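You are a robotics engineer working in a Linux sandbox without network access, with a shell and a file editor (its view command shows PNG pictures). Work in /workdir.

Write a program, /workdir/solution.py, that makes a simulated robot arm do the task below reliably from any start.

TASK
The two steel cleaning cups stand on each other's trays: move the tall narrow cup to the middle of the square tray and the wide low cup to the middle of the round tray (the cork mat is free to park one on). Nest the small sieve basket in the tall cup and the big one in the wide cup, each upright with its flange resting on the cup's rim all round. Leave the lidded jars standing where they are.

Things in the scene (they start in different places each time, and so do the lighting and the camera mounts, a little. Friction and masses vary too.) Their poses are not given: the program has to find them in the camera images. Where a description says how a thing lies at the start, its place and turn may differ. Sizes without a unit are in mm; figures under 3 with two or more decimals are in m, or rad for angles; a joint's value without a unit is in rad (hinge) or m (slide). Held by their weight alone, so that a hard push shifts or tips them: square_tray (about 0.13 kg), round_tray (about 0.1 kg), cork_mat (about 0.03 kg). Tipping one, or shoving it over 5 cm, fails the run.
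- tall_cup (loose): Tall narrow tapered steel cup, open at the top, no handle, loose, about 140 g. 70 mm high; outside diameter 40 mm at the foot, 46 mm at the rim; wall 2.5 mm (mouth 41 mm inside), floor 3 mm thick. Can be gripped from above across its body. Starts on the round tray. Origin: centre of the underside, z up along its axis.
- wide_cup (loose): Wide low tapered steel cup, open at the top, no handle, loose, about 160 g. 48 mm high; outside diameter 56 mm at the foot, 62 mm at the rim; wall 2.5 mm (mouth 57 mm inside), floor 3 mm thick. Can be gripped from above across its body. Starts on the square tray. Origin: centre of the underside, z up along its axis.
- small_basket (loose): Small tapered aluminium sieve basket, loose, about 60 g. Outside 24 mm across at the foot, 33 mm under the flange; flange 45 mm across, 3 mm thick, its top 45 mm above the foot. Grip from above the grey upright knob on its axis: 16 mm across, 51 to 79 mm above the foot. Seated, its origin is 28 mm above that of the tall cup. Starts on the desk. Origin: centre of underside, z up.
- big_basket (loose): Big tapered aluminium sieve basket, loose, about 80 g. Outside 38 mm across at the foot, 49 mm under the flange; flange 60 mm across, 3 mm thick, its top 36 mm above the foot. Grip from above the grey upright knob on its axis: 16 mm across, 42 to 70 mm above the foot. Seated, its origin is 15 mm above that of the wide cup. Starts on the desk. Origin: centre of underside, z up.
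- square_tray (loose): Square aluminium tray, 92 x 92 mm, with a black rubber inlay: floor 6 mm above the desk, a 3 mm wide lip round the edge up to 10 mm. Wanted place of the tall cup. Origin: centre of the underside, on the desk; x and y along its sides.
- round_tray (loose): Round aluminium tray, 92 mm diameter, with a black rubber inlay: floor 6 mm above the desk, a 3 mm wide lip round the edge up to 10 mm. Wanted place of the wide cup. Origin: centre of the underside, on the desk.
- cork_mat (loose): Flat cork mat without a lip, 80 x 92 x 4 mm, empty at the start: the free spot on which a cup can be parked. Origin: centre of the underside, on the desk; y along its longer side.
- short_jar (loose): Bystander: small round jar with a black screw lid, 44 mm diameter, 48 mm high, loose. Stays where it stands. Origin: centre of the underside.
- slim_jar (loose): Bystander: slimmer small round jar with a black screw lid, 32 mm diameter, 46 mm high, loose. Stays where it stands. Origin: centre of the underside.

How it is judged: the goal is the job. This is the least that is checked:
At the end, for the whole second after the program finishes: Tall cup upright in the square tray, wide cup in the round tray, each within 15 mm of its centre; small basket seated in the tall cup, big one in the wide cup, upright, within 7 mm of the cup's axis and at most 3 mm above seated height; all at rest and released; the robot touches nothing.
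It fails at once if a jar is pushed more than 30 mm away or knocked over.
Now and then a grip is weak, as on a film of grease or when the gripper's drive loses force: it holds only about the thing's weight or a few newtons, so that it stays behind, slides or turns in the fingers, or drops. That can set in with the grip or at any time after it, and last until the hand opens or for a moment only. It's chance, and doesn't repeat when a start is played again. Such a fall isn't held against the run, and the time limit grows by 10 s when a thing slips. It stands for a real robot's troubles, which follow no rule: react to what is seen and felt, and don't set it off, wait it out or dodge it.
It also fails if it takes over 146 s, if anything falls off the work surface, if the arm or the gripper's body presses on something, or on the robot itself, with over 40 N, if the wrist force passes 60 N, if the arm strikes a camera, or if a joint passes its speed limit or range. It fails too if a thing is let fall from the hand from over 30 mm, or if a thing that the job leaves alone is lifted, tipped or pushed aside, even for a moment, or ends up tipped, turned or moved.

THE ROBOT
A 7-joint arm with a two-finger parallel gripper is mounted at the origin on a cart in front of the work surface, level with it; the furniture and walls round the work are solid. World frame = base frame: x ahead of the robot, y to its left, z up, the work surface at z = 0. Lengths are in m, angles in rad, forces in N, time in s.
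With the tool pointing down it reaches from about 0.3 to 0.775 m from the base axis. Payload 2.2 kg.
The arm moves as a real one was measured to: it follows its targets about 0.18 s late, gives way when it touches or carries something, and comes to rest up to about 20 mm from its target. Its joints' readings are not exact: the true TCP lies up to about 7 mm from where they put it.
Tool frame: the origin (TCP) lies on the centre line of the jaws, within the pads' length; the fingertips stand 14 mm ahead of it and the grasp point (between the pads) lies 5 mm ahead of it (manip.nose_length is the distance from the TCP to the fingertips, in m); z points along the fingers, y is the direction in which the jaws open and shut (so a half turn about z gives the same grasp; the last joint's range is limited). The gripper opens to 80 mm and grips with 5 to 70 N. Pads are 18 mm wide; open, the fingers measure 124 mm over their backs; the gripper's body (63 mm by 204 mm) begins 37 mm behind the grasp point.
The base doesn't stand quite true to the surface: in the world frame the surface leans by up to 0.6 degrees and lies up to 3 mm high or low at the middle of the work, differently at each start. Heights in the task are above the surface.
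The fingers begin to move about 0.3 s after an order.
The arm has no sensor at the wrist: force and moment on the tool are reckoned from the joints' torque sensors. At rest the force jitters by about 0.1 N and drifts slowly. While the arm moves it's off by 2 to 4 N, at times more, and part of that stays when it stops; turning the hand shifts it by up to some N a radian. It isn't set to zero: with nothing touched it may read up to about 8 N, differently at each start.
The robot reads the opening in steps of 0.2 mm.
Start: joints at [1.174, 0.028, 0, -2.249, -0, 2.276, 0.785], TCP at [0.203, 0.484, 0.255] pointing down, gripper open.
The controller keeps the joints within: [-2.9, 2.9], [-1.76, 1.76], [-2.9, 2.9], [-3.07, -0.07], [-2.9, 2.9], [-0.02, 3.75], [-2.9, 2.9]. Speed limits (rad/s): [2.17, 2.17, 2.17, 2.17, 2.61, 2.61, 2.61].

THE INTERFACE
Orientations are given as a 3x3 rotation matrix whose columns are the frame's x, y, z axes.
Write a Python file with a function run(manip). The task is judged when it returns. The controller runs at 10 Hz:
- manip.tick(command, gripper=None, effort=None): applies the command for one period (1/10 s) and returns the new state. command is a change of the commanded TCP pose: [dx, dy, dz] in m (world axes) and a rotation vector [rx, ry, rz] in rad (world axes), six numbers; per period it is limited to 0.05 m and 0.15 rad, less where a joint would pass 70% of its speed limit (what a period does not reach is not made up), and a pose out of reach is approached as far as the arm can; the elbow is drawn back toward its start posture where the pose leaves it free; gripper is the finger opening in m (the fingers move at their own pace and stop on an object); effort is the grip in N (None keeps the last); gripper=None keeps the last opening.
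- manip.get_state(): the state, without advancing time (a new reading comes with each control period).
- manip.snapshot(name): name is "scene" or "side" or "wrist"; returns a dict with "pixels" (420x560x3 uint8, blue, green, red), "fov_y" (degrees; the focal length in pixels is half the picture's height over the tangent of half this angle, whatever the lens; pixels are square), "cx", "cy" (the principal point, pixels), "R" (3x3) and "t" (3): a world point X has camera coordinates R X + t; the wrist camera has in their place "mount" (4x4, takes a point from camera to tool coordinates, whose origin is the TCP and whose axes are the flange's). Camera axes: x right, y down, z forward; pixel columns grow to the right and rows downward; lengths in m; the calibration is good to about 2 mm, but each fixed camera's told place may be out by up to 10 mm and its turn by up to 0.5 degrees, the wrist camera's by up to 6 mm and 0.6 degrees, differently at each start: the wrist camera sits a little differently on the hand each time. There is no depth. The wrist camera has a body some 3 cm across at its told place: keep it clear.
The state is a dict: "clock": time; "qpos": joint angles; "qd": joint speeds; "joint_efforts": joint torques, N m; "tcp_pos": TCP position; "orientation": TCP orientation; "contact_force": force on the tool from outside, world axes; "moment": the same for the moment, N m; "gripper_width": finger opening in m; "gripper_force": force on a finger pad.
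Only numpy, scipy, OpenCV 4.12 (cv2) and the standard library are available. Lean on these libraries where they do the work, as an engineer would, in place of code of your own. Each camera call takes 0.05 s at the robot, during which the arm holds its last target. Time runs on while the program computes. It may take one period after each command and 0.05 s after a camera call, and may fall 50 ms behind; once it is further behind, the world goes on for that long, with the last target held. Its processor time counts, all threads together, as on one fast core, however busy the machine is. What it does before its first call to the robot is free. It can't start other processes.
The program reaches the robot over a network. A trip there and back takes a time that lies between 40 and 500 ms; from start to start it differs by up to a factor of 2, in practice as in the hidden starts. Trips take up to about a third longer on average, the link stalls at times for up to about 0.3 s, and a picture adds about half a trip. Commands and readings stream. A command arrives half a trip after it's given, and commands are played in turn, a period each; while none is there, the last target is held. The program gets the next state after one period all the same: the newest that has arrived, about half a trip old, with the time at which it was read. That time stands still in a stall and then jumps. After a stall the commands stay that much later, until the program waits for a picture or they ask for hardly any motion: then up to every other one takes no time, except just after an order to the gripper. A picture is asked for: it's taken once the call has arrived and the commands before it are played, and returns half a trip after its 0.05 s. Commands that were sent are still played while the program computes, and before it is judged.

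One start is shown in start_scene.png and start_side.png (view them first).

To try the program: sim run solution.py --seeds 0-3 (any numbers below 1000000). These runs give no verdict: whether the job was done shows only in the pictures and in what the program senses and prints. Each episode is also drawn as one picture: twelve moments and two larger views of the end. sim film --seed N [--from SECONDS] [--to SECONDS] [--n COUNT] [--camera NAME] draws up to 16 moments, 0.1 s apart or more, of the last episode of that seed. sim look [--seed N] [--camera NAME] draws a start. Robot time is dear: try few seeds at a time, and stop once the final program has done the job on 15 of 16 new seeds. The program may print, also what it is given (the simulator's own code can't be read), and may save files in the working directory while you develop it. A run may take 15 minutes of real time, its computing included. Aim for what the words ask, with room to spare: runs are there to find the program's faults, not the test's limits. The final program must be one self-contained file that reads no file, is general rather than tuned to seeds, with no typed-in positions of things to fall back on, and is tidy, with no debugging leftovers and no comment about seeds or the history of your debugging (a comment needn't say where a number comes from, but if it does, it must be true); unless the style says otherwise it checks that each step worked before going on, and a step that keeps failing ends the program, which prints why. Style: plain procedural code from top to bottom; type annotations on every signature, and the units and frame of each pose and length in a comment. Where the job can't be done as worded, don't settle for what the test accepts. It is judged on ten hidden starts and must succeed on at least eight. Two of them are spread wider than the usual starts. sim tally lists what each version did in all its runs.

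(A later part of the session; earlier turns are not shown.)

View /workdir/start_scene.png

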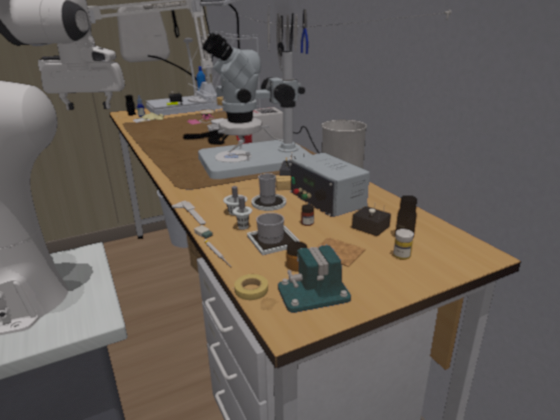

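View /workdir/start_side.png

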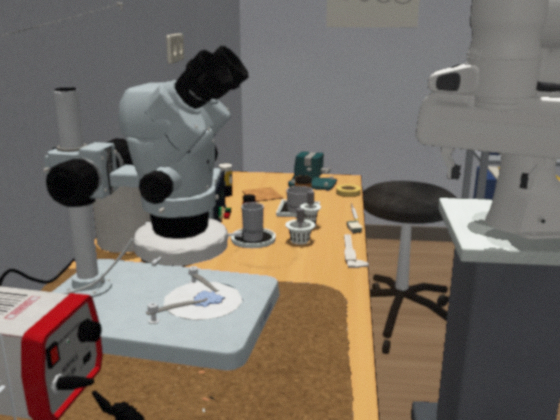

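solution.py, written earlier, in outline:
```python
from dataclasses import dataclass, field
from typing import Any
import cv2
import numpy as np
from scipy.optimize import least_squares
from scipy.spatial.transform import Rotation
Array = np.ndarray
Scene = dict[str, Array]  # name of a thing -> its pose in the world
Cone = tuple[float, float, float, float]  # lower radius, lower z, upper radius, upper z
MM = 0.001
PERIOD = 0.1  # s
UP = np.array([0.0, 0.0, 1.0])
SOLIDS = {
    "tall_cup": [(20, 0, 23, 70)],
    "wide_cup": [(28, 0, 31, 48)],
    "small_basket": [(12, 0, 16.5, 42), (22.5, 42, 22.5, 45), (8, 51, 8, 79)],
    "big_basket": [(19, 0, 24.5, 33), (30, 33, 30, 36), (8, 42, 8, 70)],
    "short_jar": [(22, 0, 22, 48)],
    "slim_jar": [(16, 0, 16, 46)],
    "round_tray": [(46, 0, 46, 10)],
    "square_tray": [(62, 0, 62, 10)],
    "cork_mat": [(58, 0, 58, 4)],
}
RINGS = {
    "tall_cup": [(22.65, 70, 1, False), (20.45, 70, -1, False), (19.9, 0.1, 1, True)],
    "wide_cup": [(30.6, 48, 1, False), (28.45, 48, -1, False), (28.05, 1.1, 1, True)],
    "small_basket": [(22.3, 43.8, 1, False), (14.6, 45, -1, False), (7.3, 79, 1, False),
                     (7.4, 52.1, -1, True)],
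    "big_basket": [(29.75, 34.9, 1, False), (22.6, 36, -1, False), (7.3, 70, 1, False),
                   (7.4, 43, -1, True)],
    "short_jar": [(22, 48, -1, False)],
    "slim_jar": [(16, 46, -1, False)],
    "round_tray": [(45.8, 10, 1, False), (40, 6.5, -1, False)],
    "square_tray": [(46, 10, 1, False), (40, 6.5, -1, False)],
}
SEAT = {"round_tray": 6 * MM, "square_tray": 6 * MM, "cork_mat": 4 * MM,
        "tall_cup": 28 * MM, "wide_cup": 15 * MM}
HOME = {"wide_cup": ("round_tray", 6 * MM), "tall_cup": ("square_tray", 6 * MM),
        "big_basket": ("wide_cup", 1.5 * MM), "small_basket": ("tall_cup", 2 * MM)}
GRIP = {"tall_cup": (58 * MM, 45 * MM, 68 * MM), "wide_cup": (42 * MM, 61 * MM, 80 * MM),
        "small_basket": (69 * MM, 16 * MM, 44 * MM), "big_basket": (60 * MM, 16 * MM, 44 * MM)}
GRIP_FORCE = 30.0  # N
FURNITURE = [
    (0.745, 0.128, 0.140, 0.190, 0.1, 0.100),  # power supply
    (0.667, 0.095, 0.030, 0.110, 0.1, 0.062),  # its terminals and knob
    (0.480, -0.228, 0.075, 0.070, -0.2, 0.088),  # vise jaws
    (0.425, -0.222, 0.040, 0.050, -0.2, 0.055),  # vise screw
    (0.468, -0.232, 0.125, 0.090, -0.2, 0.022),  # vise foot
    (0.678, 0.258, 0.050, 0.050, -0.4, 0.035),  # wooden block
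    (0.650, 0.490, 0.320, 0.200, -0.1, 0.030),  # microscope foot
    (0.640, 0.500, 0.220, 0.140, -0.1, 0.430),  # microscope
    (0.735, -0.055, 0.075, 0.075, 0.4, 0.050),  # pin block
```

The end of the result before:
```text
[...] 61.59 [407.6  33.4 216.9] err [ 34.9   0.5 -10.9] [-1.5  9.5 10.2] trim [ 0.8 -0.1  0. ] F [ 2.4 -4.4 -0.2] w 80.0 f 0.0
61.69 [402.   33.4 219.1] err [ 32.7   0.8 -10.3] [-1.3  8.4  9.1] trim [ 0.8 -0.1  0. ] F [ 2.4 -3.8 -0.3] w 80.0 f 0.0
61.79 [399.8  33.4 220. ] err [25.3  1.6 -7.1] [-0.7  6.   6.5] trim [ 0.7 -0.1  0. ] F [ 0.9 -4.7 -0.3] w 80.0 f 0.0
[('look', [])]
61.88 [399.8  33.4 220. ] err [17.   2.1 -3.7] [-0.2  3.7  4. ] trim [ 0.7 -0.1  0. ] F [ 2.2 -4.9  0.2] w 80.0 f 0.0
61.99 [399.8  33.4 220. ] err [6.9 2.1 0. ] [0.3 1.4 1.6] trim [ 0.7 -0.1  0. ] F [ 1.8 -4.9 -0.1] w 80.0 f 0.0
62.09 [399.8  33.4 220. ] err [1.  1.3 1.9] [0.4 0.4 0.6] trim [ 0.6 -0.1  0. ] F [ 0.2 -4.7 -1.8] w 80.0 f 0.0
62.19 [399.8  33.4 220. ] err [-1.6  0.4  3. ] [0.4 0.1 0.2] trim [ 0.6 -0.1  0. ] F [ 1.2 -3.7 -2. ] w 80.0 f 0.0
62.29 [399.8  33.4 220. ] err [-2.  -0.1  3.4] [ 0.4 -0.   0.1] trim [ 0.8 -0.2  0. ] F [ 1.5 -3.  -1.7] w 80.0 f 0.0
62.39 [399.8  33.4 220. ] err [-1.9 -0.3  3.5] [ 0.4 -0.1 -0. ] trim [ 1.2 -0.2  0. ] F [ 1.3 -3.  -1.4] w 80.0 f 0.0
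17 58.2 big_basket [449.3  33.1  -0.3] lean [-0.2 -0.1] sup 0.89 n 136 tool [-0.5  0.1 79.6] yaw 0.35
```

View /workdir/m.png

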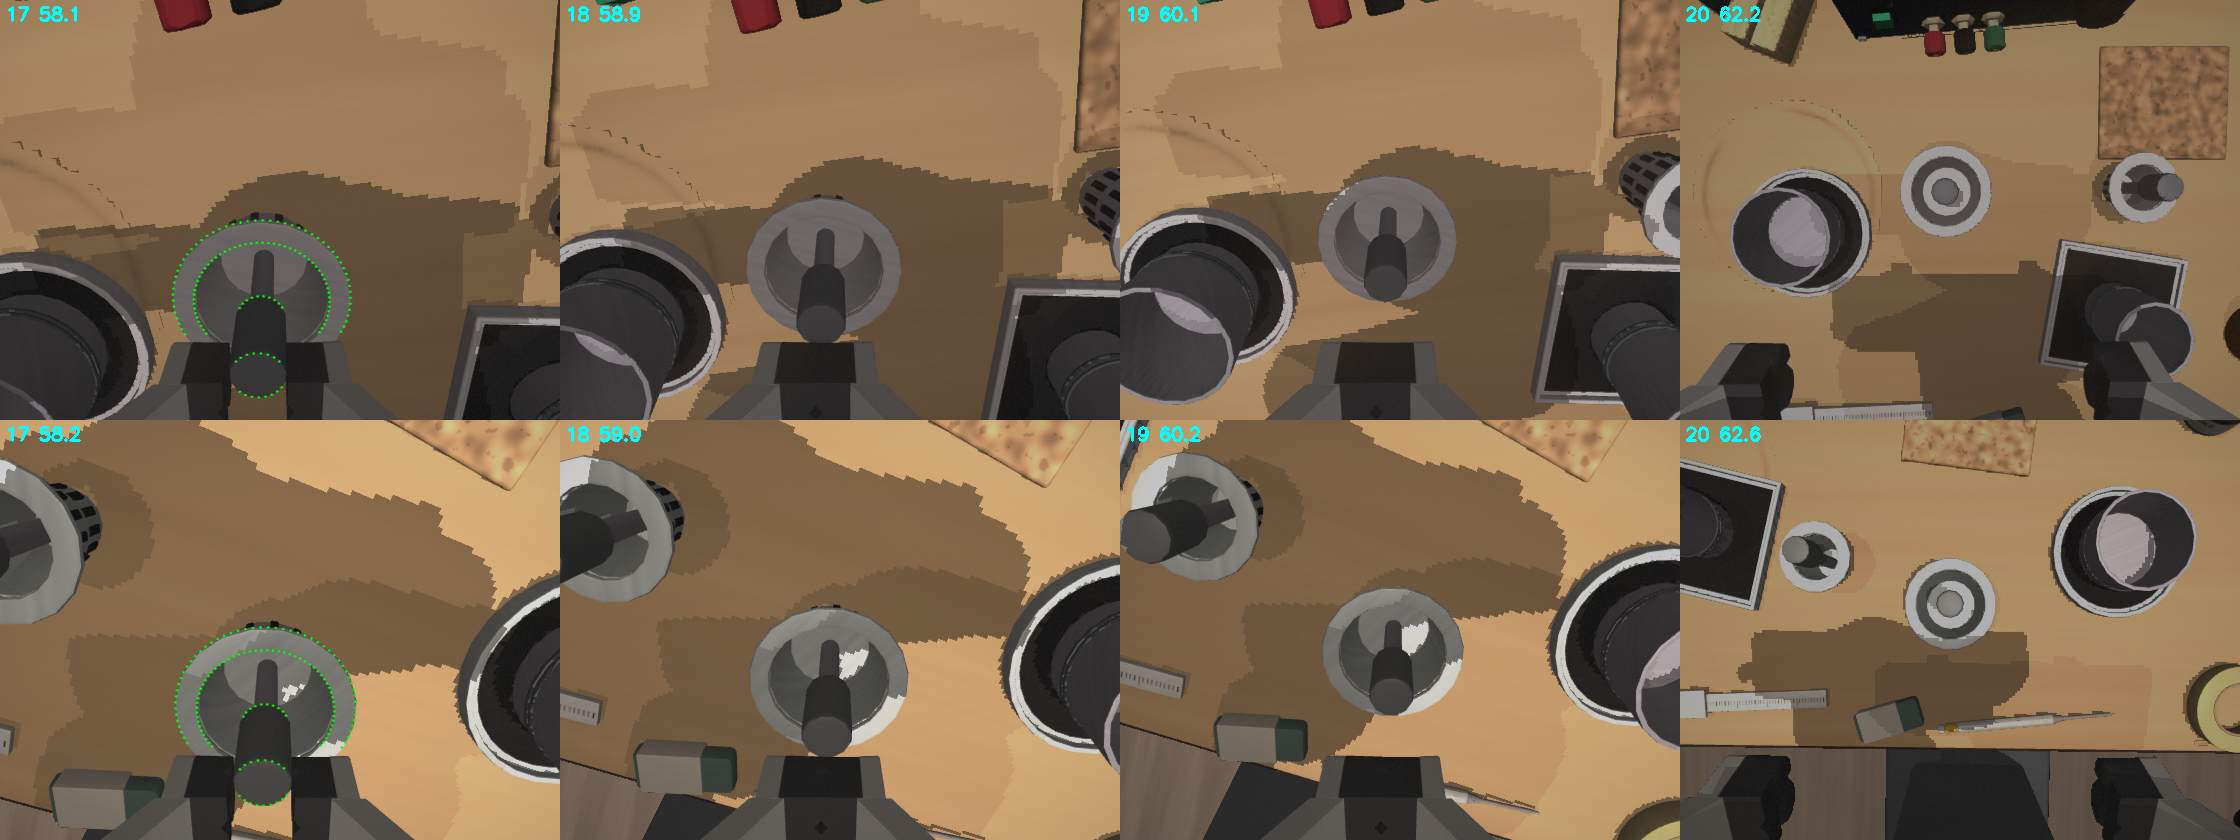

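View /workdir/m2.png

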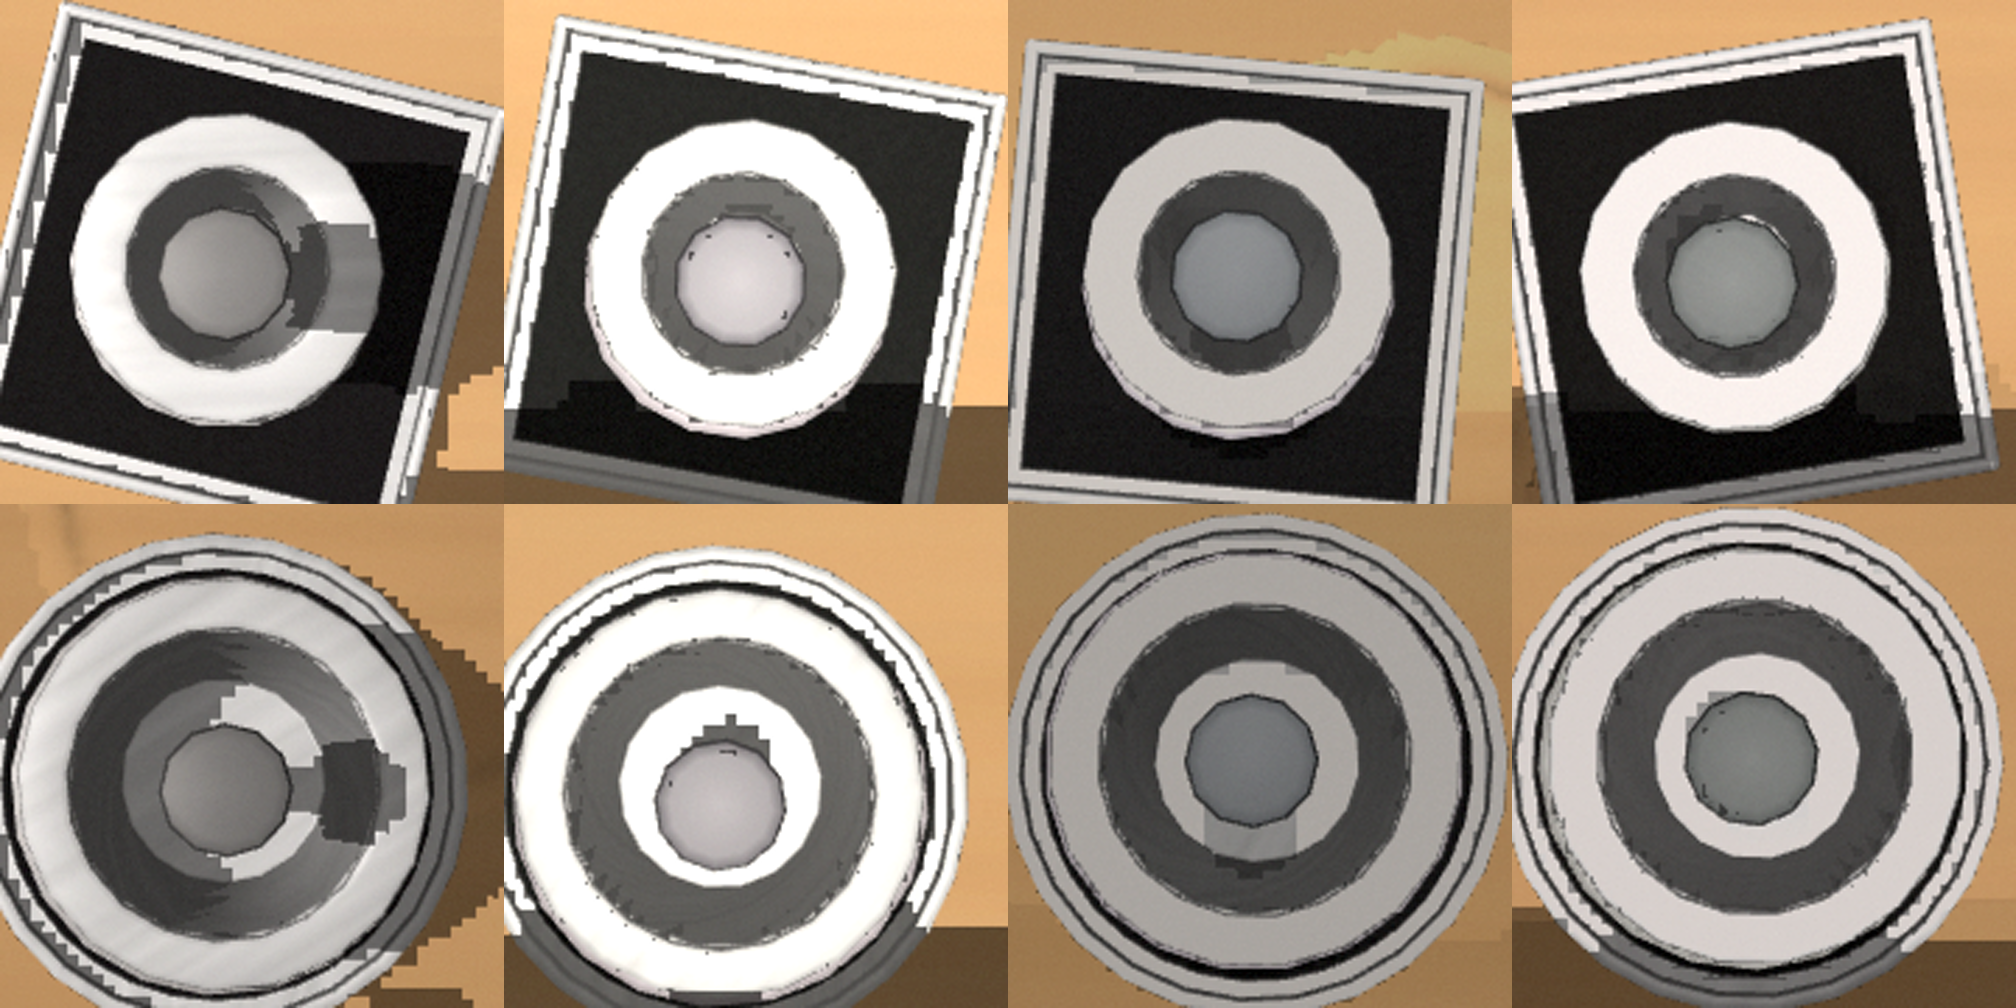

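```bash
cd /workdir; cat > dev/t5.py <<'E'
import pickle,sys;sys.path.insert(0,'.')
from solution import *
np.set_printoptions(linewidth=200,suppress=True,precision=1)
for sd in sys.argv[1:]:
    L=pickle.load(open(f'data/s{sd}.pkl','rb'));T=L['ticks']
    im=L['shots'][2][0]['pixels'][...,2].astype(float);xs=np.arange(125,385,4);ys=[360+np.argmin(np.diff(im[360:410,x])) for x in xs];print('seed',sd,'edge curvature px@200',np.polyfit((xs-275)/200,ys,2))
    J=[e for e in L['ev'] if e[1]=='move_jaws']
    for a,b in zip(J[::2],J[1::2]):
        ta,tb=T[a[0]+7][2],T[b[0]+3][2]
        F=[(L['shots'][f[0]][1],f) for f in L['fits']]
        pre=[f for s,f in F if s['clock']<ta['clock']][-1];name=pre[1];c=np.array([0,0,SOLIDS[name][0][3]*MM*('bas' in name)])
        tl=lambda s:np.linalg.inv(make_pose(s['tcp_pos'],s['orientation']))
        held=[transform(tl(s)@f[2],c)*1000 for s,f in F if ta['clock']<s['clock']<tb['clock'] and f[1]==name]
        post=[f for s,f in F if s['clock']>tb['clock'] and f[1]==name][:1]
        g=T[b[0]+3][0]
        print(f'{name:13}','pre',transform(tl(ta)@pre[2],c)*1000,'held',*held,'post',*[transform(tl(tb)@f[2],c)*1000 for f in post],'track',g[:3,:3].T@(tb['tcp_pos']-g[:3,3])*1000)
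E
python3 dev/t5.py 2 3 4 5 6 7
```

```text
seed 2 edge curvature px@200 [  2.3   0.4 385.4]
tall_cup      pre [-0.3 -0.3 57.9] held [-1.7 -0.5 58.6] [-1.8 -0.7 58.6] post [-2.8  0.3 59.7] track [ 0.6  0.5 -0.1]
wide_cup      pre [-0.2  0.2 42. ] held [ 0.2  0.6 41.5] [ 0.2  0.6 41.6] post [ 0.4  1.5 42.4] track [ 0.3  0.4 -2.4]
tall_cup      pre [-1.4  1.  58.6] held [-1.8  0.6 58.8] [-1.7  0.6 58.6] post [-0.4  1.8 58.9] track [ 1.2  0.2 -1.1]
big_basket    pre [-0.4 -0.1 27. ] held [-1.1 -0.1 27. ] [-1.1 -0.1 27. ] [-1.1 -0.1 27. ] post [-1.   0.3 27.6] track [-0.2  0.4 -0.8]
small_basket  pre [-0.2  0.1 27.5] held [-0.9 -0.2 27.8] [-0.8 -0.2 27.7] [-0.8 -0.2 27.7] post [ 0.   0.8 27.4] track [ 0.4 -0.1 -0.9]
seed 3 edge curvature px@200 [  2.1   4.2 381.5]
tall_cup      pre [ 0.6  0.3 58.6] held [-0.5  0.1 58.8] [-0.5  0.1 58.9] post [ 0.3  0.5 58.8] track [ 1.1 -0.3 -0.7]
wide_cup      pre [-0.1  0.7 41.9] held [-0.8  0.7 42.3] [-0.6  0.7 41.9] post [-0.2  1.  42.5] track [ 1.2  0.1 -2. ]
tall_cup      pre [ 0.5 -0.4 58. ] held [-0.7 -0.5 58.2] [-0.6 -0.5 58.1] post [-0.4  0.5 58.3] track [ 1.3 -0.2 -1.3]
big_basket    pre [-0.3 -0.3 27.5] held [-1.7  0.  28.8] [-1.6 -0.  28.8] [-1.6 -0.  28.8] post [-0.7  0.5 28.1] track [ 0.2 -0.3  0.3]
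small_basket  pre [-0.7 -0.5 27.9] held [-0.8 -0.  28. ] [-0.9 -0.  28.3] [-0.9 -0.  28.2] post [-0.2  0.9 27.8] track [0.9 0.2 0.2]
seed 4 edge curvature px@200 [-11.9  -4.9 382.1]
tall_cup      pre [-0.5  0.5 57.9] held [-1.2  0.3 57.6] [-1.4  0.3 57.9] post [-1.4  1.3 58. ] track [ 1.1 -0.1 -1.1]
wide_cup      pre [-0.6  0.4 43.1] held [-0.5  0.4 42.9] [-0.5  0.5 43. ] post [ 0.5  0.2 41.7] track [ 0.8 -0.5 -0.1]
tall_cup      pre [-0.6  1.1 57.9] held [-1.2  0.4 57.6] [-1.   0.5 57.4] post [-0.4  1.4 57.8] track [ 0.9 -1.3 -1.5]
seed 5 edge curvature px@200 [  0.1   1.8 378.2]
tall_cup      pre [-0.7  0.9 58.7] held [-1.2  0.8 59.4] [-1.3  0.9 59.3] post [-0.6  1.8 59.2] track [ 1.2 -0.2 -1.3]
wide_cup      pre [-0.3 -0.8 42. ] held [-0.9 -0.4 42.2] [-0.8 -0.5 42.3] post [-1.5  0.9 42.6] track [ 0.9  0.8 -1.5]
tall_cup      pre [-0.2  0.8 58. ] held [-1.1  0.2 58. ] [-0.8  0.2 57.8] post [ 0.2  0.5 58.1] track [ 0.8 -0.  -1.6]
seed 6 edge curvature px@200 [ -6.7  -3.9 390. ]
tall_cup      pre [-0.7  1.5 58.7] held [-1.6  0.8 59.1] [ 0.5  0.1 57.4] post [-1.2  1.6 58.9] track [-0.2 -0.4 -2.1]
wide_cup      pre [-0.6 -0.1 41.6] held [-1.2 -0.  41.5] [-1.2 -0.1 41.4] post [-1.4  0.9 42. ] track [ 1.1 -0.  -2. ]
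tall_cup      pre [-0.5  0.4 57.9] held [-0.9  0.1 56.6] [-0.6  0.  56.4] post [ 0.1  0.4 57.1] track [ 1.7  0.6 -1.8]
big_basket    pre [-0.4  0.2 27.3] held [-0.2 -0.  26.6] [-0.3 -0.1 26.8] [-0.2 -0.1 26.6] post [ 0.2  0.9 26.6] track [ 0.  -0.2 -1.4]
small_basket  pre [-1.2 -0.  27.4] held [-2.1 -0.  28. ] [-2.2  0.  28.2] [-2.2 -0.  28.1] post [-1.3  0.5 27.4] track [ 0.5 -0.2  1.2]
seed 7 edge curvature px@200 [ -9.8   8.8 384.1]
tall_cup      pre [-0.1  0.8 57.8] held [-0.6  1.4 57.8] [-0.7  1.4 57.8] post [-0.   2.4 58.4] track [ 0.9 -0.1 -3.4]
wide_cup      pre [ 0.2 -0.  41.9] held [ 0.1 -0.1 41.3] [-0.1 -0.  40.7] post [-0.4  1.2 38. ] track [ 0.7 -0.3  1.6]
tall_cup      pre [-0.5 -0.7 57.6] held [-1.4 -0.1 56.3] [-1.2 -0.1 56. ] post [-0.5  0.6 55.4] track [ 1.  -0.6 -0.5]
big_basket    pre [-0.6 -0.1 28.1] held [-0.6 -0.2 27.9] [-0.6 -0.2 28. ] [-0.6 -0.2 28. ] post [-0.4  1.2 28.4] track [ 0.5  0.  -1.9]
small_basket  pre [-1.1  0.  26.8] held [-2.  -0.2 27.3] [-2.  -0.3 27.3] [-2.  -0.3 27.2] post [-1.   0.6 26.4] track [ 0.2 -0.5 -0.5]
```

```bash
cd /workdir; python3 dev/show.py 3 73.5 82 | cut -c1-150; python3 dev/show.py 6 75.5 82 | cut -c1-150
```

```text
[('look', [])]
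73.60 [586.3 -62.1 159.5] err [-31.1   6.4  -0.1] [ 0.2 -0.3  3.1] trim [-0.2  0.3  0. ] F [ 2.7 -0.9  0.5] w 15.2 f 30.0
73.70 [586.3 -62.1 159.5] err [-18.1   4.2  -1.2] [ 0.1 -0.2  1.8] trim [-0.2  0.3  0. ] F [ 1.1 -0.1  1. ] w 15.2 f 30.0
73.79 [586.3 -62.1 159.5] err [-9.   2.7 -1.9] [ 0.1 -0.1  0.9] trim [-0.2  0.3  0. ] F [ 1.4 -0.2 -1.6] w 15.2 f 30.0
73.90 [586.3 -62.1 159.5] err [-2.7  1.8 -2.4] [ 0.1 -0.1  0.4] trim [-0.2  0.3  0. ] F [ 1.8 -0.7 -1.5] w 15.2 f 30.0
73.99 [586.3 -62.1 159.5] err [-0.6  1.6 -2.5] [ 0.1 -0.1  0.3] trim [ 0.3 -0.   0. ] F [ 1.8 -1.1 -1.1] w 15.2 f 30.0
74.10 [586.3 -62.1 159.5] err [ 0.   1.5 -2.3] [ 0.1 -0.1  0.2] trim [ 0.3 -0.3  0. ] F [ 1.  -0.6 -1.3] w 15.2 f 30.0
74.20 [586.3 -62.1 159.5] err [ 0.2  1.5 -2.2] [ 0.1 -0.1  0.1] trim [ 0.3 -0.5  0. ] F [ 1.1 -0.7 -1.2] w 15.2 f 30.0
74.67 [586.4 -62.1 158.9] err [ 0.5  1.1 -1.2] [ 0.1 -0.1  0.1] trim [ 0.3 -0.7  0. ] F [ 1.3 -1.  -0.8] w 15.2 f 30.0
74.78 [586.4 -62.2 157.4] err [0.4 1.1 0.3] [ 0.1 -0.1  0.1] trim [ 0.2 -0.9  0. ] F [ 1.4 -1.2 -0.7] w 15.2 f 30.0
74.88 [586.5 -62.3 155. ] err [0.3 1.1 2.7] [ 0.1 -0.1  0.1] trim [ 0.1 -1.1  0. ] F [ 1.5 -0.8 -0.5] w 15.2 f 30.0
74.97 [586.6 -62.5 152. ] err [0.1 0.9 5.6] [ 0.1 -0.1  0. ] trim [ 0.1 -1.2  0. ] F [ 1.1 -1.  -0.6] w 15.2 f 30.0
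75.08 [586.6 -62.5 148.4] err [-0.1  0.4  8.4] [ 0.1 -0.  -0. ] trim [ 0.  -1.3  0. ] F [ 1.4 -1.6 -0.3] w 15.2 f 30.0
75.17 [586.6 -62.5 144.5] err [-0.1 -0.2 10.6] [ 0.1 -0.  -0.1] trim [ 0.  -1.3  0. ] F [ 1.8 -1.1 -0.8] w 15.2 f 30.0
75.28 [586.6 -62.5 140.3] err [ 0.1 -0.6 12.2] [ 0.1 -0.1 -0.1] trim [ 0.  -1.3  0. ] F [ 2.6 -1.1 -0.2] w 15.2 f 30.0
75.37 [586.6 -62.5 136.1] err [-0.1 -0.8 13.1] [ 0.  -0.1 -0.1] trim [ 0.  -1.3  0. ] F [ 2.5 -0.9  0.3] w 15.2 f 30.0
75.47 [586.6 -62.5 131.9] err [-0.4 -0.9 12.7] [ 0.  -0.2 -0.1] trim [ 0.  -1.3  0. ] F [ 1.6 -1.6  0.6] w 15.2 f 30.0
75.58 [586.6 -62.5 127.9] err [-0.6 -0.9 12.3] [ 0.  -0.1 -0.1] trim [ 0.  -1.3  0. ] F [ 1.2 -1.7 -0.6] w 15.2 f 30.0
75.67 [586.6 -62.5 124.4] err [-0.6 -0.8 11.5] [ 0.  -0.1 -0.1] trim [ 0.  -1.3  0. ] F [ 1.  -0.2 -0.6] w 15.2 f 30.0
75.78 [586.6 -62.5 121.3] err [-0.6 -0.7 10.3] [ 0.  -0.1 -0.1] trim [ 0.  -1.3  0. ] F [ 0.8 -1.7 -0.2] w 15.2 f 30.0
75.88 [586.6 -62.5 119. ] err [-0.6 -0.7  8.6] [ 0.  -0.1 -0.1] trim [ 0.  -1.3  0. ] F [ 0.9 -3.5 -0.5] w 15.2 f 30.0
75.97 [586.6 -62.5 117.5] err [-0.6 -0.6  6.5] [ 0.  -0.1 -0.1] trim [ 0.1 -1.2  0. ] F [ 0.2 -2.4  0. ] w 15.2 f 30.0
76.07 [586.6 -62.5 116.9] err [-0.7 -0.6  4.2] [ 0.  -0.1 -0.1] trim [ 0.2 -1.1  0. ] F [ 1.  -1.9  0.2] w 15.2 f 30.0
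76.17 [586.6 -62.5 116.9] err [-0.8 -0.6  1.5] [ 0.  -0.1 -0.1] trim [ 0.3 -1.   0. ] F [ 1.7 -1.4 -0.9] w 15.2 f 30.0
76.28 [586.6 -62.5 116.9] err [-1.  -0.5 -0.2] [ 0.  -0.  -0.1] trim [ 0.4 -0.9  0. ] F [ 1.8 -0.8 -0. ] w 15.2 f 30.0
76.37 [586.6 -62.5 116.9] err [-1.3 -0.5 -0.9] [ 0.   0.  -0.1] trim [ 0.6 -0.8  0. ] F [ 2.4 -0.8 -0.1] w 15.2 f 30.0
76.47 [586.6 -62.5 116.9] err [-1.3 -0.5 -1.1] [ 0.   0.  -0.1] trim [ 0.8 -0.8  0. ] F [ 2.5 -0.6  0.2] w 15.2 f 30.0
76.58 [586.6 -62.5 116.9] err [-1.1 -0.5 -1. ] [ 0.   0.  -0.1] trim [ 1.  -0.7  0. ] F [ 2.1 -0.6  0.2] w 15.2 f 30.0
76.67 [586.6 -62.5 116.9] err [-0.5 -0.5 -0.8] [ 0.  -0.  -0.1] trim [ 1.2 -0.6  0. ] F [ 2.  -0.7  0. ] w 15.2 f 30.0
76.78 [586.6 -62.5 116.9] err [ 0.1 -0.6 -0.8] [ 0.  -0.1 -0.1] trim [ 1.3 -0.5  0. ] F [ 2.1 -0.5 -0.1] w 15.2 f 30.0
76.88 [586.6 -62.5 116.9] err [ 0.4 -0.6 -1. ] [ 0.  -0.1 -0.1] trim [ 1.3 -0.4  0. ] F [ 1.8 -0.4 -0.2] w 15.2 f 30.0
76.97 [586.6 -62.5 116.9] err [ 0.6 -0.7 -1.2] [ 0.  -0.1 -0.1] trim [ 1.2 -0.3  0. ] F [ 2.2 -0.6 -0.1] w 15.2 f 30.0
77.08 [586.6 -62.5 116.9] err [ 0.7 -0.7 -1.2] [ 0.  -0.1 -0.1] trim [ 1.1 -0.2  0. ] F [ 2.  -0.8  0.1] w 15.2 f 30.0
77.17 [586.6 -62.5 116.9] err [ 0.7 -0.7 -1.3] [ 0.  -0.1 -0.1] trim [ 1.  -0.1  0. ] F [ 2.  -0.7  0. ] w 15.2 f 30.0
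77.28 [586.6 -62.5 116.9] err [ 0.7 -0.7 -1.3] [ 0.  -0.1 -0.1] trim [ 0.9 -0.   0. ] F [ 2.2 -0.8 -0. ] w 15.2 f 30.0
77.37 [586.6 -62.5 116.9] err [ 0.7 -0.7 -1.3] [ 0.  -0.1 -0.1] trim [0.8 0.1 0. ] F [ 2.  -0.8  0.1] w 15.2 f 30.0
77.47 [586.6 -62.5 116.9] err [ 0.7 -0.6 -1.3] [ 0.  -0.1 -0.1] trim [0.7 0.2 0. ] F [ 2.  -0.7  0.2] w 15.2 f 30.0
77.58 [586.6 -62.5 116.9] err [ 0.7 -0.5 -1.3] [ 0.  -0.1 -0.1] trim [0.6 0.3 0. ] F [ 1.9 -0.9 -0.2] w 15.2 f 30.0
[('look', [])]
77.67 [586.6 -62.5 116.9] err [ 0.7 -0.4 -1.3] [ 0.  -0.1 -0.1] trim [0.4 0.4 0. ] F [ 1.8 -1.2 -0.2] w 15.2 f 30.0
77.78 [586.6 -62.5 116.9] err [ 0.6 -0.3 -1.4] [ 0.  -0.1 -0.1] trim [0.3 0.4 0. ] F [ 1.8 -1.1 -0.4] w 15.2 f 30.0
77.87 [586.6 -62.5 116.9] err [ 0.4 -0.1 -1.4] [ 0.  -0.  -0.1] trim [0.2 0.5 0. ] F [ 1.7 -1.2 -0.7] w 15.2 f 30.0
77.97 [586.6 -62.5 116.9] err [ 0.2 -0.  -1.2] [ 0.1 -0.  -0. ] trim [0.2 0.5 0. ] F [ 1.4 -1.5 -0.5] w 15.2 f 30.0
78.33 [586.6 -62.5 116.7] err [-0.2  0.2 -0.7] [ 0.1 -0.1 -0. ] trim [0.2 0.5 0. ] F [ 1.6 -1.3 -0.8] w 15.2 f 30.0
78.44 [586.7 -62.3 116.1] err [-0.3  0.  -0.1] [ 0.1 -0.1 -0. ] trim [0.2 0.5 0. ] F [ 1.6 -1.3 -0.8] w 15.2 f 30.0
78.54 [586.8 -62.  115.2] err [-0.4 -0.2  0.8] [ 0.1 -0.1 -0. ] trim [0.2 0.5 0. ] F [ 1.6 -1.4 -0.9] w 15.2 f 30.0
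78.63 [586.9 -61.8 114.1] err [-0.5 -0.4  1.9] [ 0.1 -0.1 -0. ] trim [0.2 0.5 0. ] F [ 1.4 -1.2 -0.9] w 15.2 f 30.0
78.74 [586.9 -61.8 112.7] err [-0.5 -0.2  3.2] [ 0.1 -0.1 -0. ] trim [0.3 0.5 0. ] F [ 1.  -1.6 -0.8] w 15.2 f 30.0
78.83 [586.9 -61.8 111.2] err [-0.7  0.1  4.1] [ 0.1 -0.  -0. ] trim [0.3 0.5 0. ] F [ 0.8 -1.4 -1. ] w 15.2 f 30.0
78.92 [586.9 -61.8 109.7] err [-0.9  0.4  4.5] [ 0.1  0.  -0. ] trim [0.4 0.5 0. ] F [ 0.4 -1.4 -1.1] w 15.2 f 30.0
79.03 [586.9 -61.8 108.2] err [-1.2  0.6  4.4] [ 0.1  0.1 -0. ] trim [0.6 0.4 0. ] F [ 0.3 -1.7 -0.2] w 15.2 f 30.0
79.14 [586.9 -61.8 106.8] err [-1.2  0.8  3.8] [0.1 0.2 0. ] trim [0.8 0.3 0. ] F [ 0.5 -1.2  0.1] w 15.2 f 30.0
79.24 [586.9 -61.8 105.7] err [-0.9  0.9  3.4] [0.1 0.2 0. ] trim [1.  0.2 0. ] F [ 0.5 -0.6  0.4] w 15.2 f 30.0
79.34 [586.9 -61.8 104.7] err [-0.7  1.1  2.8] [0.1 0.2 0. ] trim [1.1 0.1 0. ] F [ 0.7 -0.5  0.8] w 15.2 f 30.0
79.44 [586.9 -61.8 104.1] err [-0.4  1.2  2. ] [0.1 0.2 0.1] trim [ 1.2 -0.1  0. ] F [0.8 0.2 0.6] w 15.2 f 30.0
79.53 [586.9 -61.8 103.9] err [-0.2  1.4  1.2] [0.1 0.2 0.1] trim [ 1.3 -0.3  0. ] F [ 0.7 -0.3  0.9] w 15.2 f 30.0
79.64 [586.9 -61.8 103.9] err [0.  1.4 0. ] [0.2 0.2 0.1] trim [ 1.3 -0.5  0. ] F [1.  0.1 0.7] w 15.2 f 30.0
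79.73 [586.9 -61.8 103.9] err [ 0.2  1.3 -0.5] [0.2 0.2 0. ] trim [ 1.3 -0.8  0. ] F [ 0.8 -0.2  1.5] w 15.2 f 30.0
79.84 [586.9 -61.8 103.9] err [ 0.5  1.1 -0.3] [ 0.3  0.1 -0. ] trim [ 1.3 -1.   0. ] F [ 1.4 -0.5  0.4] w 15.2 f 30.0
79.94 [586.9 -61.8 103.9] err [ 0.5  0.9 -0.4] [ 0.3  0.1 -0. ] trim [ 1.2 -1.1  0. ] F [ 1.3 -0.6  0.1] w 15.2 f 30.0
80.04 [586.9 -61.8 103.9] err [ 0.5  0.6 -0.4] [ 0.3  0.1 -0.1] trim [ 1.1 -1.3  0. ] F [ 1.7 -0.5 -0.2] w 15.2 f 30.0
80.14 [586.9 -61.8 103.9] err [ 0.5  0.3 -0.4] [ 0.3  0.1 -0.1] trim [ 1.  -1.4  0. ] F [ 1.2 -0.5 -0.4] w 15.2 f 30.0
[('move_jaws', [0.044])]
80.24 [586.9 -61.8 103.9] err [ 0.5  0.1 -0.4] [ 0.3  0.1 -0.1] trim [ 1.  -1.4  0. ] F [ 1.2 -0.4 -0.2] w 15.2 f 30.0
80.34 [586.9 -61.8 103.9] err [ 0.7 -0.  -0.3] [ 0.3  0.1 -0.1] trim [ 0.9 -1.4  0. ] F [ 1.  -0.6 -0.3] w 15.2 f 30.0
80.44 [586.9 -61.8 103.9] err [ 0.8 -0.1 -0.3] [ 0.3  0.  -0.1] trim [ 0.8 -1.4  0. ] F [ 0.9 -0.5 -0.1] w 15.2 f 30.0
80.53 [586.9 -61.8 103.9] err [ 0.9 -0.2 -0.2] [ 0.3 -0.  -0.2] trim [ 0.6 -1.4  0. ] F [ 1.1 -0.8 -0.2] w 15.2 f 30.0
80.64 [586.9 -61.8 103.9] err [ 1.2 -0.3 -0.1] [ 0.3 -0.1 -0.2] trim [ 0.5 -1.4  0. ] F [ 0.6 -0.7  0.2] w 19.9 f 0.0
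80.74 [586.9 -61.8 103.9] err [ 1.4 -0.3 -0. ] [ 0.3 -0.2 -0.2] trim [ 0.3 -1.4  0. ] F [ 0.7 -0.6 -0.7] w 29.4 f 0.0
80.84 [586.9 -61.8 103.9] err [ 1.3 -0.3 -0.2] [ 0.3 -0.2 -0.2] trim [ 0.1 -1.3  0. ] F [ 0.8 -0.9 -0.5] w 39.2 f 0.0
80.93 [586.9 -61.8 103.9] err [ 1.1 -0.3 -0.4] [ 0.3 -0.2 -0.2] trim [-0.1 -1.3  0. ] F [ 0.6 -0.8 -0.7] w 43.2 f 0.0
[('inspect', ['small_basket'])]
81.04 [586.9 -61.8 106. ] err [ 0.7 -0.3 -2.5] [ 0.3 -0.2 -0.2] trim [-0.3 -1.2  0. ] F [ 0.5 -0.8 -1. ] w 43.9 f 0.0
81.13 [586.9 -61.8 111.7] err [ 0.4 -0.3 -7.9] [ 0.3 -0.2 -0.2] trim [-0.4 -1.2  0. ] F [ 0.4 -0.9 -1. ] w 43.9 f 0.0
81.23 [586.9 -61.8 119.3] err [  0.2  -0.2 -15.1] [ 0.3 -0.2 -0.2] trim [-0.5 -1.1  0. ] F [-0.1 -0.9 -0.9] w 43.9 f 0.0
81.34 [586.9 -61.8 127.7] err [  0.5  -0.3 -21.7] [ 0.3 -0.3 -0.2] trim [-0.5 -1.1  0. ] F [ 0.4 -0.7 -0.9] w 43.9 f 0.0
81.44 [586.9 -61.8 135.4] err [  0.8  -0.3 -25.2] [ 0.3 -0.4 -0.2] trim [-0.5 -1.1  0. ] F [ 0.8 -1.1  0.4] w 43.9 f 0.0
81.54 [586.9 -61.8 141. ] err [  1.   -0.2 -23.9] [ 0.3 -0.4 -0.2] trim [-0.5 -1.1  0. ] F [ 0.7 -0.7 -0.6] w 43.9 f 0.0
81.64 [586.9 -61.8 143.2] err [  1.2  -0.2 -17.3] [ 0.3 -0.4 -0.1] trim [-0.5 -1.1  0. ] F [ 0.1  0.3 -0.3] w 43.9 f 0.0
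[('look', [])]
81.74 [586.9 -61.8 143.2] err [ 1.3 -0.1 -8.4] [ 0.3 -0.4 -0.1] trim [-0.5 -1.1  0. ] F [ 1.3 -0.3 -0.8] w 43.9 f 0.0
81.83 [586.9 -61.8 143.2] err [ 1.3 -0.1 -2. ] [ 0.3 -0.5 -0.1] trim [-0.7 -1.1  0. ] F [ 1.6 -1.  -0.6] w 43.9 f 0.0
81.94 [586.9 -61.8 143.2] err [ 1. -0.  2.] [ 0.3 -0.6 -0.1] trim [-0.9 -1.1  0. ] F [ 1.2 -1.6  0.3] w 43.9 f 0.0
23 74.5 small_basket [586.1 -60.8  87.4] lean [-0.2  0.2] sup 0.95 n 77 tool [-0.9  0.2 70.3] yaw 0.00
23 74.5 tall_cup [586.7 -63.2   4.7] lean [-0.6  0.4] sup 0.81 n 124 tool [ -0.4   2.7 153. ] yaw 0.00
24 78.2 small_basket [585.8 -62.5  45.8] lean [-0.2  0.2] sup 0.90 n 77 tool [-0.9  0.2 70.2] yaw -0.00
24 78.2 tall_cup [586.6 -62.2   6.2] lean [-0.5  0.4] sup 0.84 n 58 tool [ -0.   -0.  109.8] yaw -0.00
75.68 [559.6 261.6 163.5] err [-0.1  0.8 -1.8] [0.2 0.1 0.1] trim [-0.4  0.4  0. ] F [-0.3  0.2 -0.9] w 15.2 f 30.0
75.78 [560.1 261.6 162. ] err [-0.6  0.9 -0.3] [0.2 0.1 0.1] trim [-0.4  0.3  0. ] F [-0.4  0.1 -1.1] w 15.2 f 30.0
75.88 [560.8 261.5 159.7] err [-1.3  0.9  2. ] [0.2 0.1 0.1] trim [-0.4  0.2  0. ] F [-0.4  0.3 -1.1] w 15.2 f 30.0
75.98 [561.8 261.4 156.8] err [-2.4  1.   4.5] [0.2 0.1 0.1] trim [-0.4  0.2  0. ] F [-0.2  0.6 -1.2] w 15.2 f 30.0
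76.08 [562.2 261.4 153.2] err [-3.   0.9  6.9] [0.1 0.2 0.1] trim [-0.4  0.1  0. ] F [ 0.3  1.  -1.2] w 15.2 f 30.0
76.18 [562.2 261.4 149.2] err [-2.8  0.7  8.8] [0.1 0.3 0.1] trim [-0.4  0.1  0. ] F [ 0.1  1.5 -0.1] w 15.2 f 30.0
76.28 [562.2 261.4 144.9] err [-2.2  0.4 10. ] [0.1 0.3 0. ] trim [-0.4  0.1  0. ] F [ 0.4  0.8 -0.8] w 15.2 f 30.0
76.38 [562.2 261.4 140.6] err [-1.5  0.1 10.8] [ 0.1  0.2 -0. ] trim [-0.4  0.1  0. ] F [ 0.5  0.9 -1. ] w 15.2 f 30.0
76.48 [562.2 261.4 136.3] err [-0.7 -0.2 10.4] [ 0.2  0.1 -0.1] trim [-0.4  0.1  0. ] F [-0.8  0.7 -0.7] w 15.2 f 30.0
76.58 [562.2 261.4 132.3] err [-0.3 -0.5 10. ] [ 0.2  0.  -0.1] trim [-0.4  0.1  0. ] F [ 0.4  0.5 -0.7] w 15.2 f 30.0
76.68 [562.2 261.4 128.7] err [-0.3 -0.6  9.2] [ 0.1 -0.  -0.1] trim [-0.4  0.1  0. ] F [ 0.1  2.  -0.6] w 15.2 f 30.0
76.78 [562.2 261.4 125.6] err [-0.3 -0.6  8. ] [ 0.1 -0.  -0.1] trim [-0.4  0.1  0. ] F [0.4 1.9 0.1] w 15.2 f 30.0
76.88 [562.2 261.4 123.2] err [-0.3 -0.6  6.5] [ 0.  -0.  -0.1] trim [-0.4  0.1  0. ] F [ 0.7  1.4 -1. ] w 15.2 f 30.0
76.98 [562.2 261.4 121.6] err [-0.4 -0.6  4.6] [ 0.  -0.  -0.1] trim [-0.3  0.2  0. ] F [ 1.1  1.3 -0.6] w 15.2 f 30.0
77.08 [562.2 261.4 121.1] err [-0.4 -0.7  2.3] [-0.  -0.1 -0.1] trim [-0.3  0.3  0. ] F [ 1.6  1.2 -0. ] w 15.2 f 30.0
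77.18 [562.2 261.4 121.1] err [-0.5 -0.8  0.1] [-0.1 -0.  -0.1] trim [-0.2  0.4  0. ] F [ 0.6 -0.  -0.9] w 15.2 f 30.0
77.28 [562.2 261.4 121.1] err [-0.7 -1.  -1.2] [-0.2  0.  -0.1] trim [-0.1  0.6  0. ] F [ 0.9  0.3 -0.1] w 15.2 f 30.0
77.38 [562.2 261.4 121.1] err [-0.9 -1.  -1.7] [-0.2  0.  -0.1] trim [0.  0.7 0. ] F [ 1.1  0.1 -0.1] w 15.2 f 30.0
77.48 [562.2 261.4 121.1] err [-0.9 -0.9 -1.6] [-0.2  0.  -0. ] trim [0.2 0.9 0. ] F [ 0.7  0.3 -0.2] w 15.2 f 30.0
77.58 [562.2 261.4 121.1] err [-0.5 -0.5 -1.5] [-0.2 -0.  -0. ] trim [0.3 1.  0. ] F [ 0.7  0.5 -0.3] w 15.2 f 30.0
77.68 [562.2 261.4 121.1] err [ 0.1 -0.2 -1.4] [-0.2 -0.1 -0. ] trim [0.4 1.1 0. ] F [ 0.7  1.  -0.1] w 15.2 f 30.0
77.78 [562.2 261.4 121.1] err [ 0.4  0.  -1.5] [-0.2 -0.1  0. ] trim [0.4 1.1 0. ] F [ 0.8  1.1 -0.1] w 15.2 f 30.0
[('look', [])]
77.88 [562.2 261.4 121.1] err [ 0.6  0.2 -1.7] [-0.2 -0.1  0. ] trim [0.3 1.1 0. ] F [1.1 0.9 0. ] w 15.2 f 30.0
77.97 [562.2 261.4 121.1] err [ 0.7  0.2 -1.8] [-0.2 -0.1  0. ] trim [0.2 1.1 0. ] F [ 1.   1.1 -0.1] w 15.2 f 30.0
78.08 [562.2 261.4 121.1] err [ 0.7  0.2 -1.8] [-0.2 -0.1  0. ] trim [0.1 1.1 0. ] F [ 0.9  1.1 -0.1] w 15.2 f 30.0
78.18 [562.2 261.4 121.1] err [ 0.7  0.2 -1.8] [-0.3 -0.1  0. ] trim [-0.   1.1  0. ] F [1.2 1.  0.1] w 15.2 f 30.0
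78.50 [562.2 261.4 120.9] err [ 0.7  0.2 -1.6] [-0.3 -0.1  0. ] trim [-0.1  1.1  0. ] F [ 1.3  1.  -0. ] w 15.2 f 30.0
78.60 [562.2 261.6 120.3] err [ 0.7  0.1 -1. ] [-0.3 -0.1  0. ] trim [-0.3  1.1  0. ] F [1.1 0.8 0.1] w 15.2 f 30.0
78.70 [562.2 261.8 119.4] err [ 0.7 -0.2 -0.1] [-0.3 -0.1  0. ] trim [-0.4  1.   0. ] F [ 1.3  0.9 -0.1] w 15.2 f 30.0
78.80 [562.1 262.1 118.2] err [ 0.8 -0.3  1. ] [-0.3 -0.2  0.1] trim [-0.5  1.   0. ] F [1.3 0.9 0.2] w 15.2 f 30.0
78.90 [562.1 262.1 116.9] err [ 0.6 -0.2  2.1] [-0.3 -0.2  0.1] trim [-0.6  1.   0. ] F [1.1 0.7 0.2] w 15.2 f 30.0
78.99 [562.1 262.1 115.4] err [ 0.4 -0.1  3.1] [-0.3 -0.2  0.1] trim [-0.7  1.   0. ] F [1.1 0.4 0.6] w 15.2 f 30.0
79.10 [562.1 262.1 113.9] err [ 0.1 -0.   3.5] [-0.3 -0.2  0.1] trim [-0.7  1.   0. ] F [ 1.  -0.1  0.1] w 15.2 f 30.0
79.20 [562.1 262.1 112.4] err [-0.1 -0.   3.5] [-0.3 -0.2  0.1] trim [-0.7  1.   0. ] F [0.4 0.6 0.5] w 15.2 f 30.0
79.30 [562.1 262.1 111.1] err [-0.2 -0.1  3.3] [-0.3 -0.2  0.1] trim [-0.7  1.   0. ] F [0.2 0.3 0.7] w 15.2 f 30.0
79.39 [562.1 262.1 109.9] err [-0.2 -0.2  2.9] [-0.3 -0.2  0.1] trim [-0.7  1.   0. ] F [-0.2 -0.3  0.3] w 15.2 f 30.0
79.50 [562.1 262.1 109. ] err [-0.3 -0.3  2.2] [-0.3 -0.2  0.1] trim [-0.7  1.   0. ] F [-0.4 -0.6 -0.3] w 15.2 f 30.0
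79.60 [562.1 262.1 108.4] err [-0.4 -0.3  1.4] [-0.4 -0.2  0.1] trim [-0.7  1.1  0. ] F [-0.4 -0.6 -0.1] w 15.2 f 30.0
79.70 [562.1 262.1 108.1] err [-0.5 -0.4  0.5] [-0.4 -0.1  0.1] trim [-0.6  1.1  0. ] F [-0.9 -0.3  0.5] w 15.2 f 30.0
79.79 [562.1 262.1 108.1] err [-0.7 -0.5 -0.4] [-0.4 -0.1  0.1] trim [-0.5  1.2  0. ] F [-0.7  0.6  0.3] w 15.2 f 30.0
79.89 [562.1 262.1 108.1] err [-0.8 -0.6 -1. ] [-0.4 -0.1  0.1] trim [-0.4  1.3  0. ] F [-1.4  0.8  0.7] w 15.2 f 30.0
80.00 [562.1 262.1 108.1] err [-0.9 -0.6 -1.2] [-0.4 -0.1  0.1] trim [-0.3  1.4  0. ] F [-1.2  0.7  1.2] w 15.2 f 30.0
80.10 [562.1 262.1 108.1] err [-0.6 -0.4 -1.1] [-0.4 -0.1  0.1] trim [-0.2  1.5  0. ] F [-0.8  1.2  0.8] w 15.2 f 30.0
80.20 [562.1 262.1 108.1] err [-0.2 -0.2 -1.2] [-0.4 -0.1  0.1] trim [-0.1  1.5  0. ] F [-1.1  0.9  0.8] w 15.2 f 30.0
[('move_jaws', [0.044])]
80.30 [562.1 262.1 108.1] err [ 0.1 -0.  -1.2] [-0.4 -0.1  0.1] trim [-0.1  1.5  0. ] F [-1.   1.3  1.1] w 15.2 f 30.0
80.40 [562.1 262.1 108.1] err [ 0.4  0.1 -1.2] [-0.4 -0.2  0.2] trim [-0.1  1.5  0. ] F [-1.   1.3  1.3] w 15.2 f 30.0
80.50 [562.1 262.1 108.1] err [ 0.5  0.2 -1.2] [-0.4 -0.2  0.2] trim [-0.1  1.5  0. ] F [-1.   1.1  1.2] w 15.2 f 30.0
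80.60 [562.1 262.1 108.1] err [ 0.5  0.2 -1.2] [-0.4 -0.2  0.2] trim [-0.2  1.5  0. ] F [-1.   1.1  1.5] w 15.9 f 0.6
80.70 [562.1 262.1 108.1] err [ 0.5  0.2 -1.2] [-0.4 -0.2  0.2] trim [-0.3  1.5  0. ] F [-0.9  0.9  1.5] w 23.6 f 0.0
80.80 [562.1 262.1 108.1] err [ 0.5  0.2 -1.2] [-0.4 -0.2  0.2] trim [-0.4  1.5  0. ] F [-0.8  0.8  1.6] w 33.4 f 0.0
80.90 [562.1 262.1 108.1] err [ 0.5  0.2 -1.2] [-0.4 -0.2  0.2] trim [-0.4  1.5  0. ] F [-0.6  1.   1.6] w 42.0 f 0.0
[('inspect', ['small_basket'])]
81.00 [562.1 262.1 110.3] err [ 0.5  0.3 -3.4] [-0.4 -0.2  0.2] trim [-0.5  1.5  0. ] F [-0.7  1.   1.6] w 43.8 f 0.0
81.10 [562.1 262.1 115.9] err [ 0.5  0.3 -9. ] [-0.4 -0.2  0.2] trim [-0.6  1.5  0. ] F [-0.6  1.   1.4] w 43.9 f 0.0
81.20 [562.1 262.1 123.6] err [  0.6   0.4 -16. ] [-0.4 -0.2  0.2] trim [-0.7  1.4  0. ] F [-0.1  0.5  1.1] w 43.9 f 0.0
81.29 [562.1 262.1 132. ] err [  1.2   0.7 -21.7] [-0.3 -0.4  0.2] trim [-0.7  1.4  0. ] F [0.6 0.9 0.7] w 43.9 f 0.0
81.40 [562.1 262.1 139.7] err [  1.7   0.9 -23.3] [-0.3 -0.5  0.2] trim [-0.7  1.4  0. ] F [-0.3  2.6  0.1] w 43.9 f 0.0
81.50 [562.1 262.1 145.3] err [  1.8   0.9 -20.7] [-0.3 -0.5  0.2] trim [-0.7  1.4  0. ] F [1.7 2.6 0.5] w 43.9 f 0.0
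81.60 [562.1 262.1 147.5] err [  1.9   0.8 -13.7] [-0.3 -0.5  0.2] trim [-0.7  1.4  0. ] F [0.7 0.3 0.4] w 43.9 f 0.0
[('look', [])]
81.70 [562.1 262.1 147.5] err [ 2.   0.7 -5.5] [-0.3 -0.6  0.2] trim [-0.7  1.4  0. ] F [-0.8  0.1  0.8] w 43.9 f 0.0
81.80 [562.1 262.1 147.5] err [1.9 0.7 0. ] [-0.3 -0.6  0.1] trim [-1.   1.3  0. ] F [-0.4  1.3  0. ] w 43.9 f 0.0
81.90 [562.1 262.1 147.5] err [1.5 0.5 1.9] [-0.3 -0.7  0.1] trim [-1.3  1.2  0. ] F [-0.8  1.1 -0.1] w 43.9 f 0.0
82.00 [562.1 262.1 147.5] err [0.8 0.2 1.4] [-0.3 -0.6  0.1] trim [-1.5  1.1  0. ] F [-0.1  1.2 -0.5] w 43.9 f 0.0
23 75.5 small_basket [556.9 262.7  91.5] lean [ 0.4 -0.2] sup 0.96 n 74 tool [-2.4 -0.  70.2] yaw 0.00
23 75.5 tall_cup [560.1 261.1   8.9] lean [-0.1  0.3] sup 0.98 n 129 tool [  0.9   1.8 152.8] yaw 0.00
24 78.3 small_basket [560.7 261.4  49.1] lean [0.2 0.2] sup 0.89 n 74 tool [-2.4 -0.1 70.1] yaw 0.00
24 78.3 tall_cup [559.8 261.6  10.5] lean [0.2 0.3] sup 0.94 n 50 tool [ -3.3  -0.5 108.8] yaw 0.00
```

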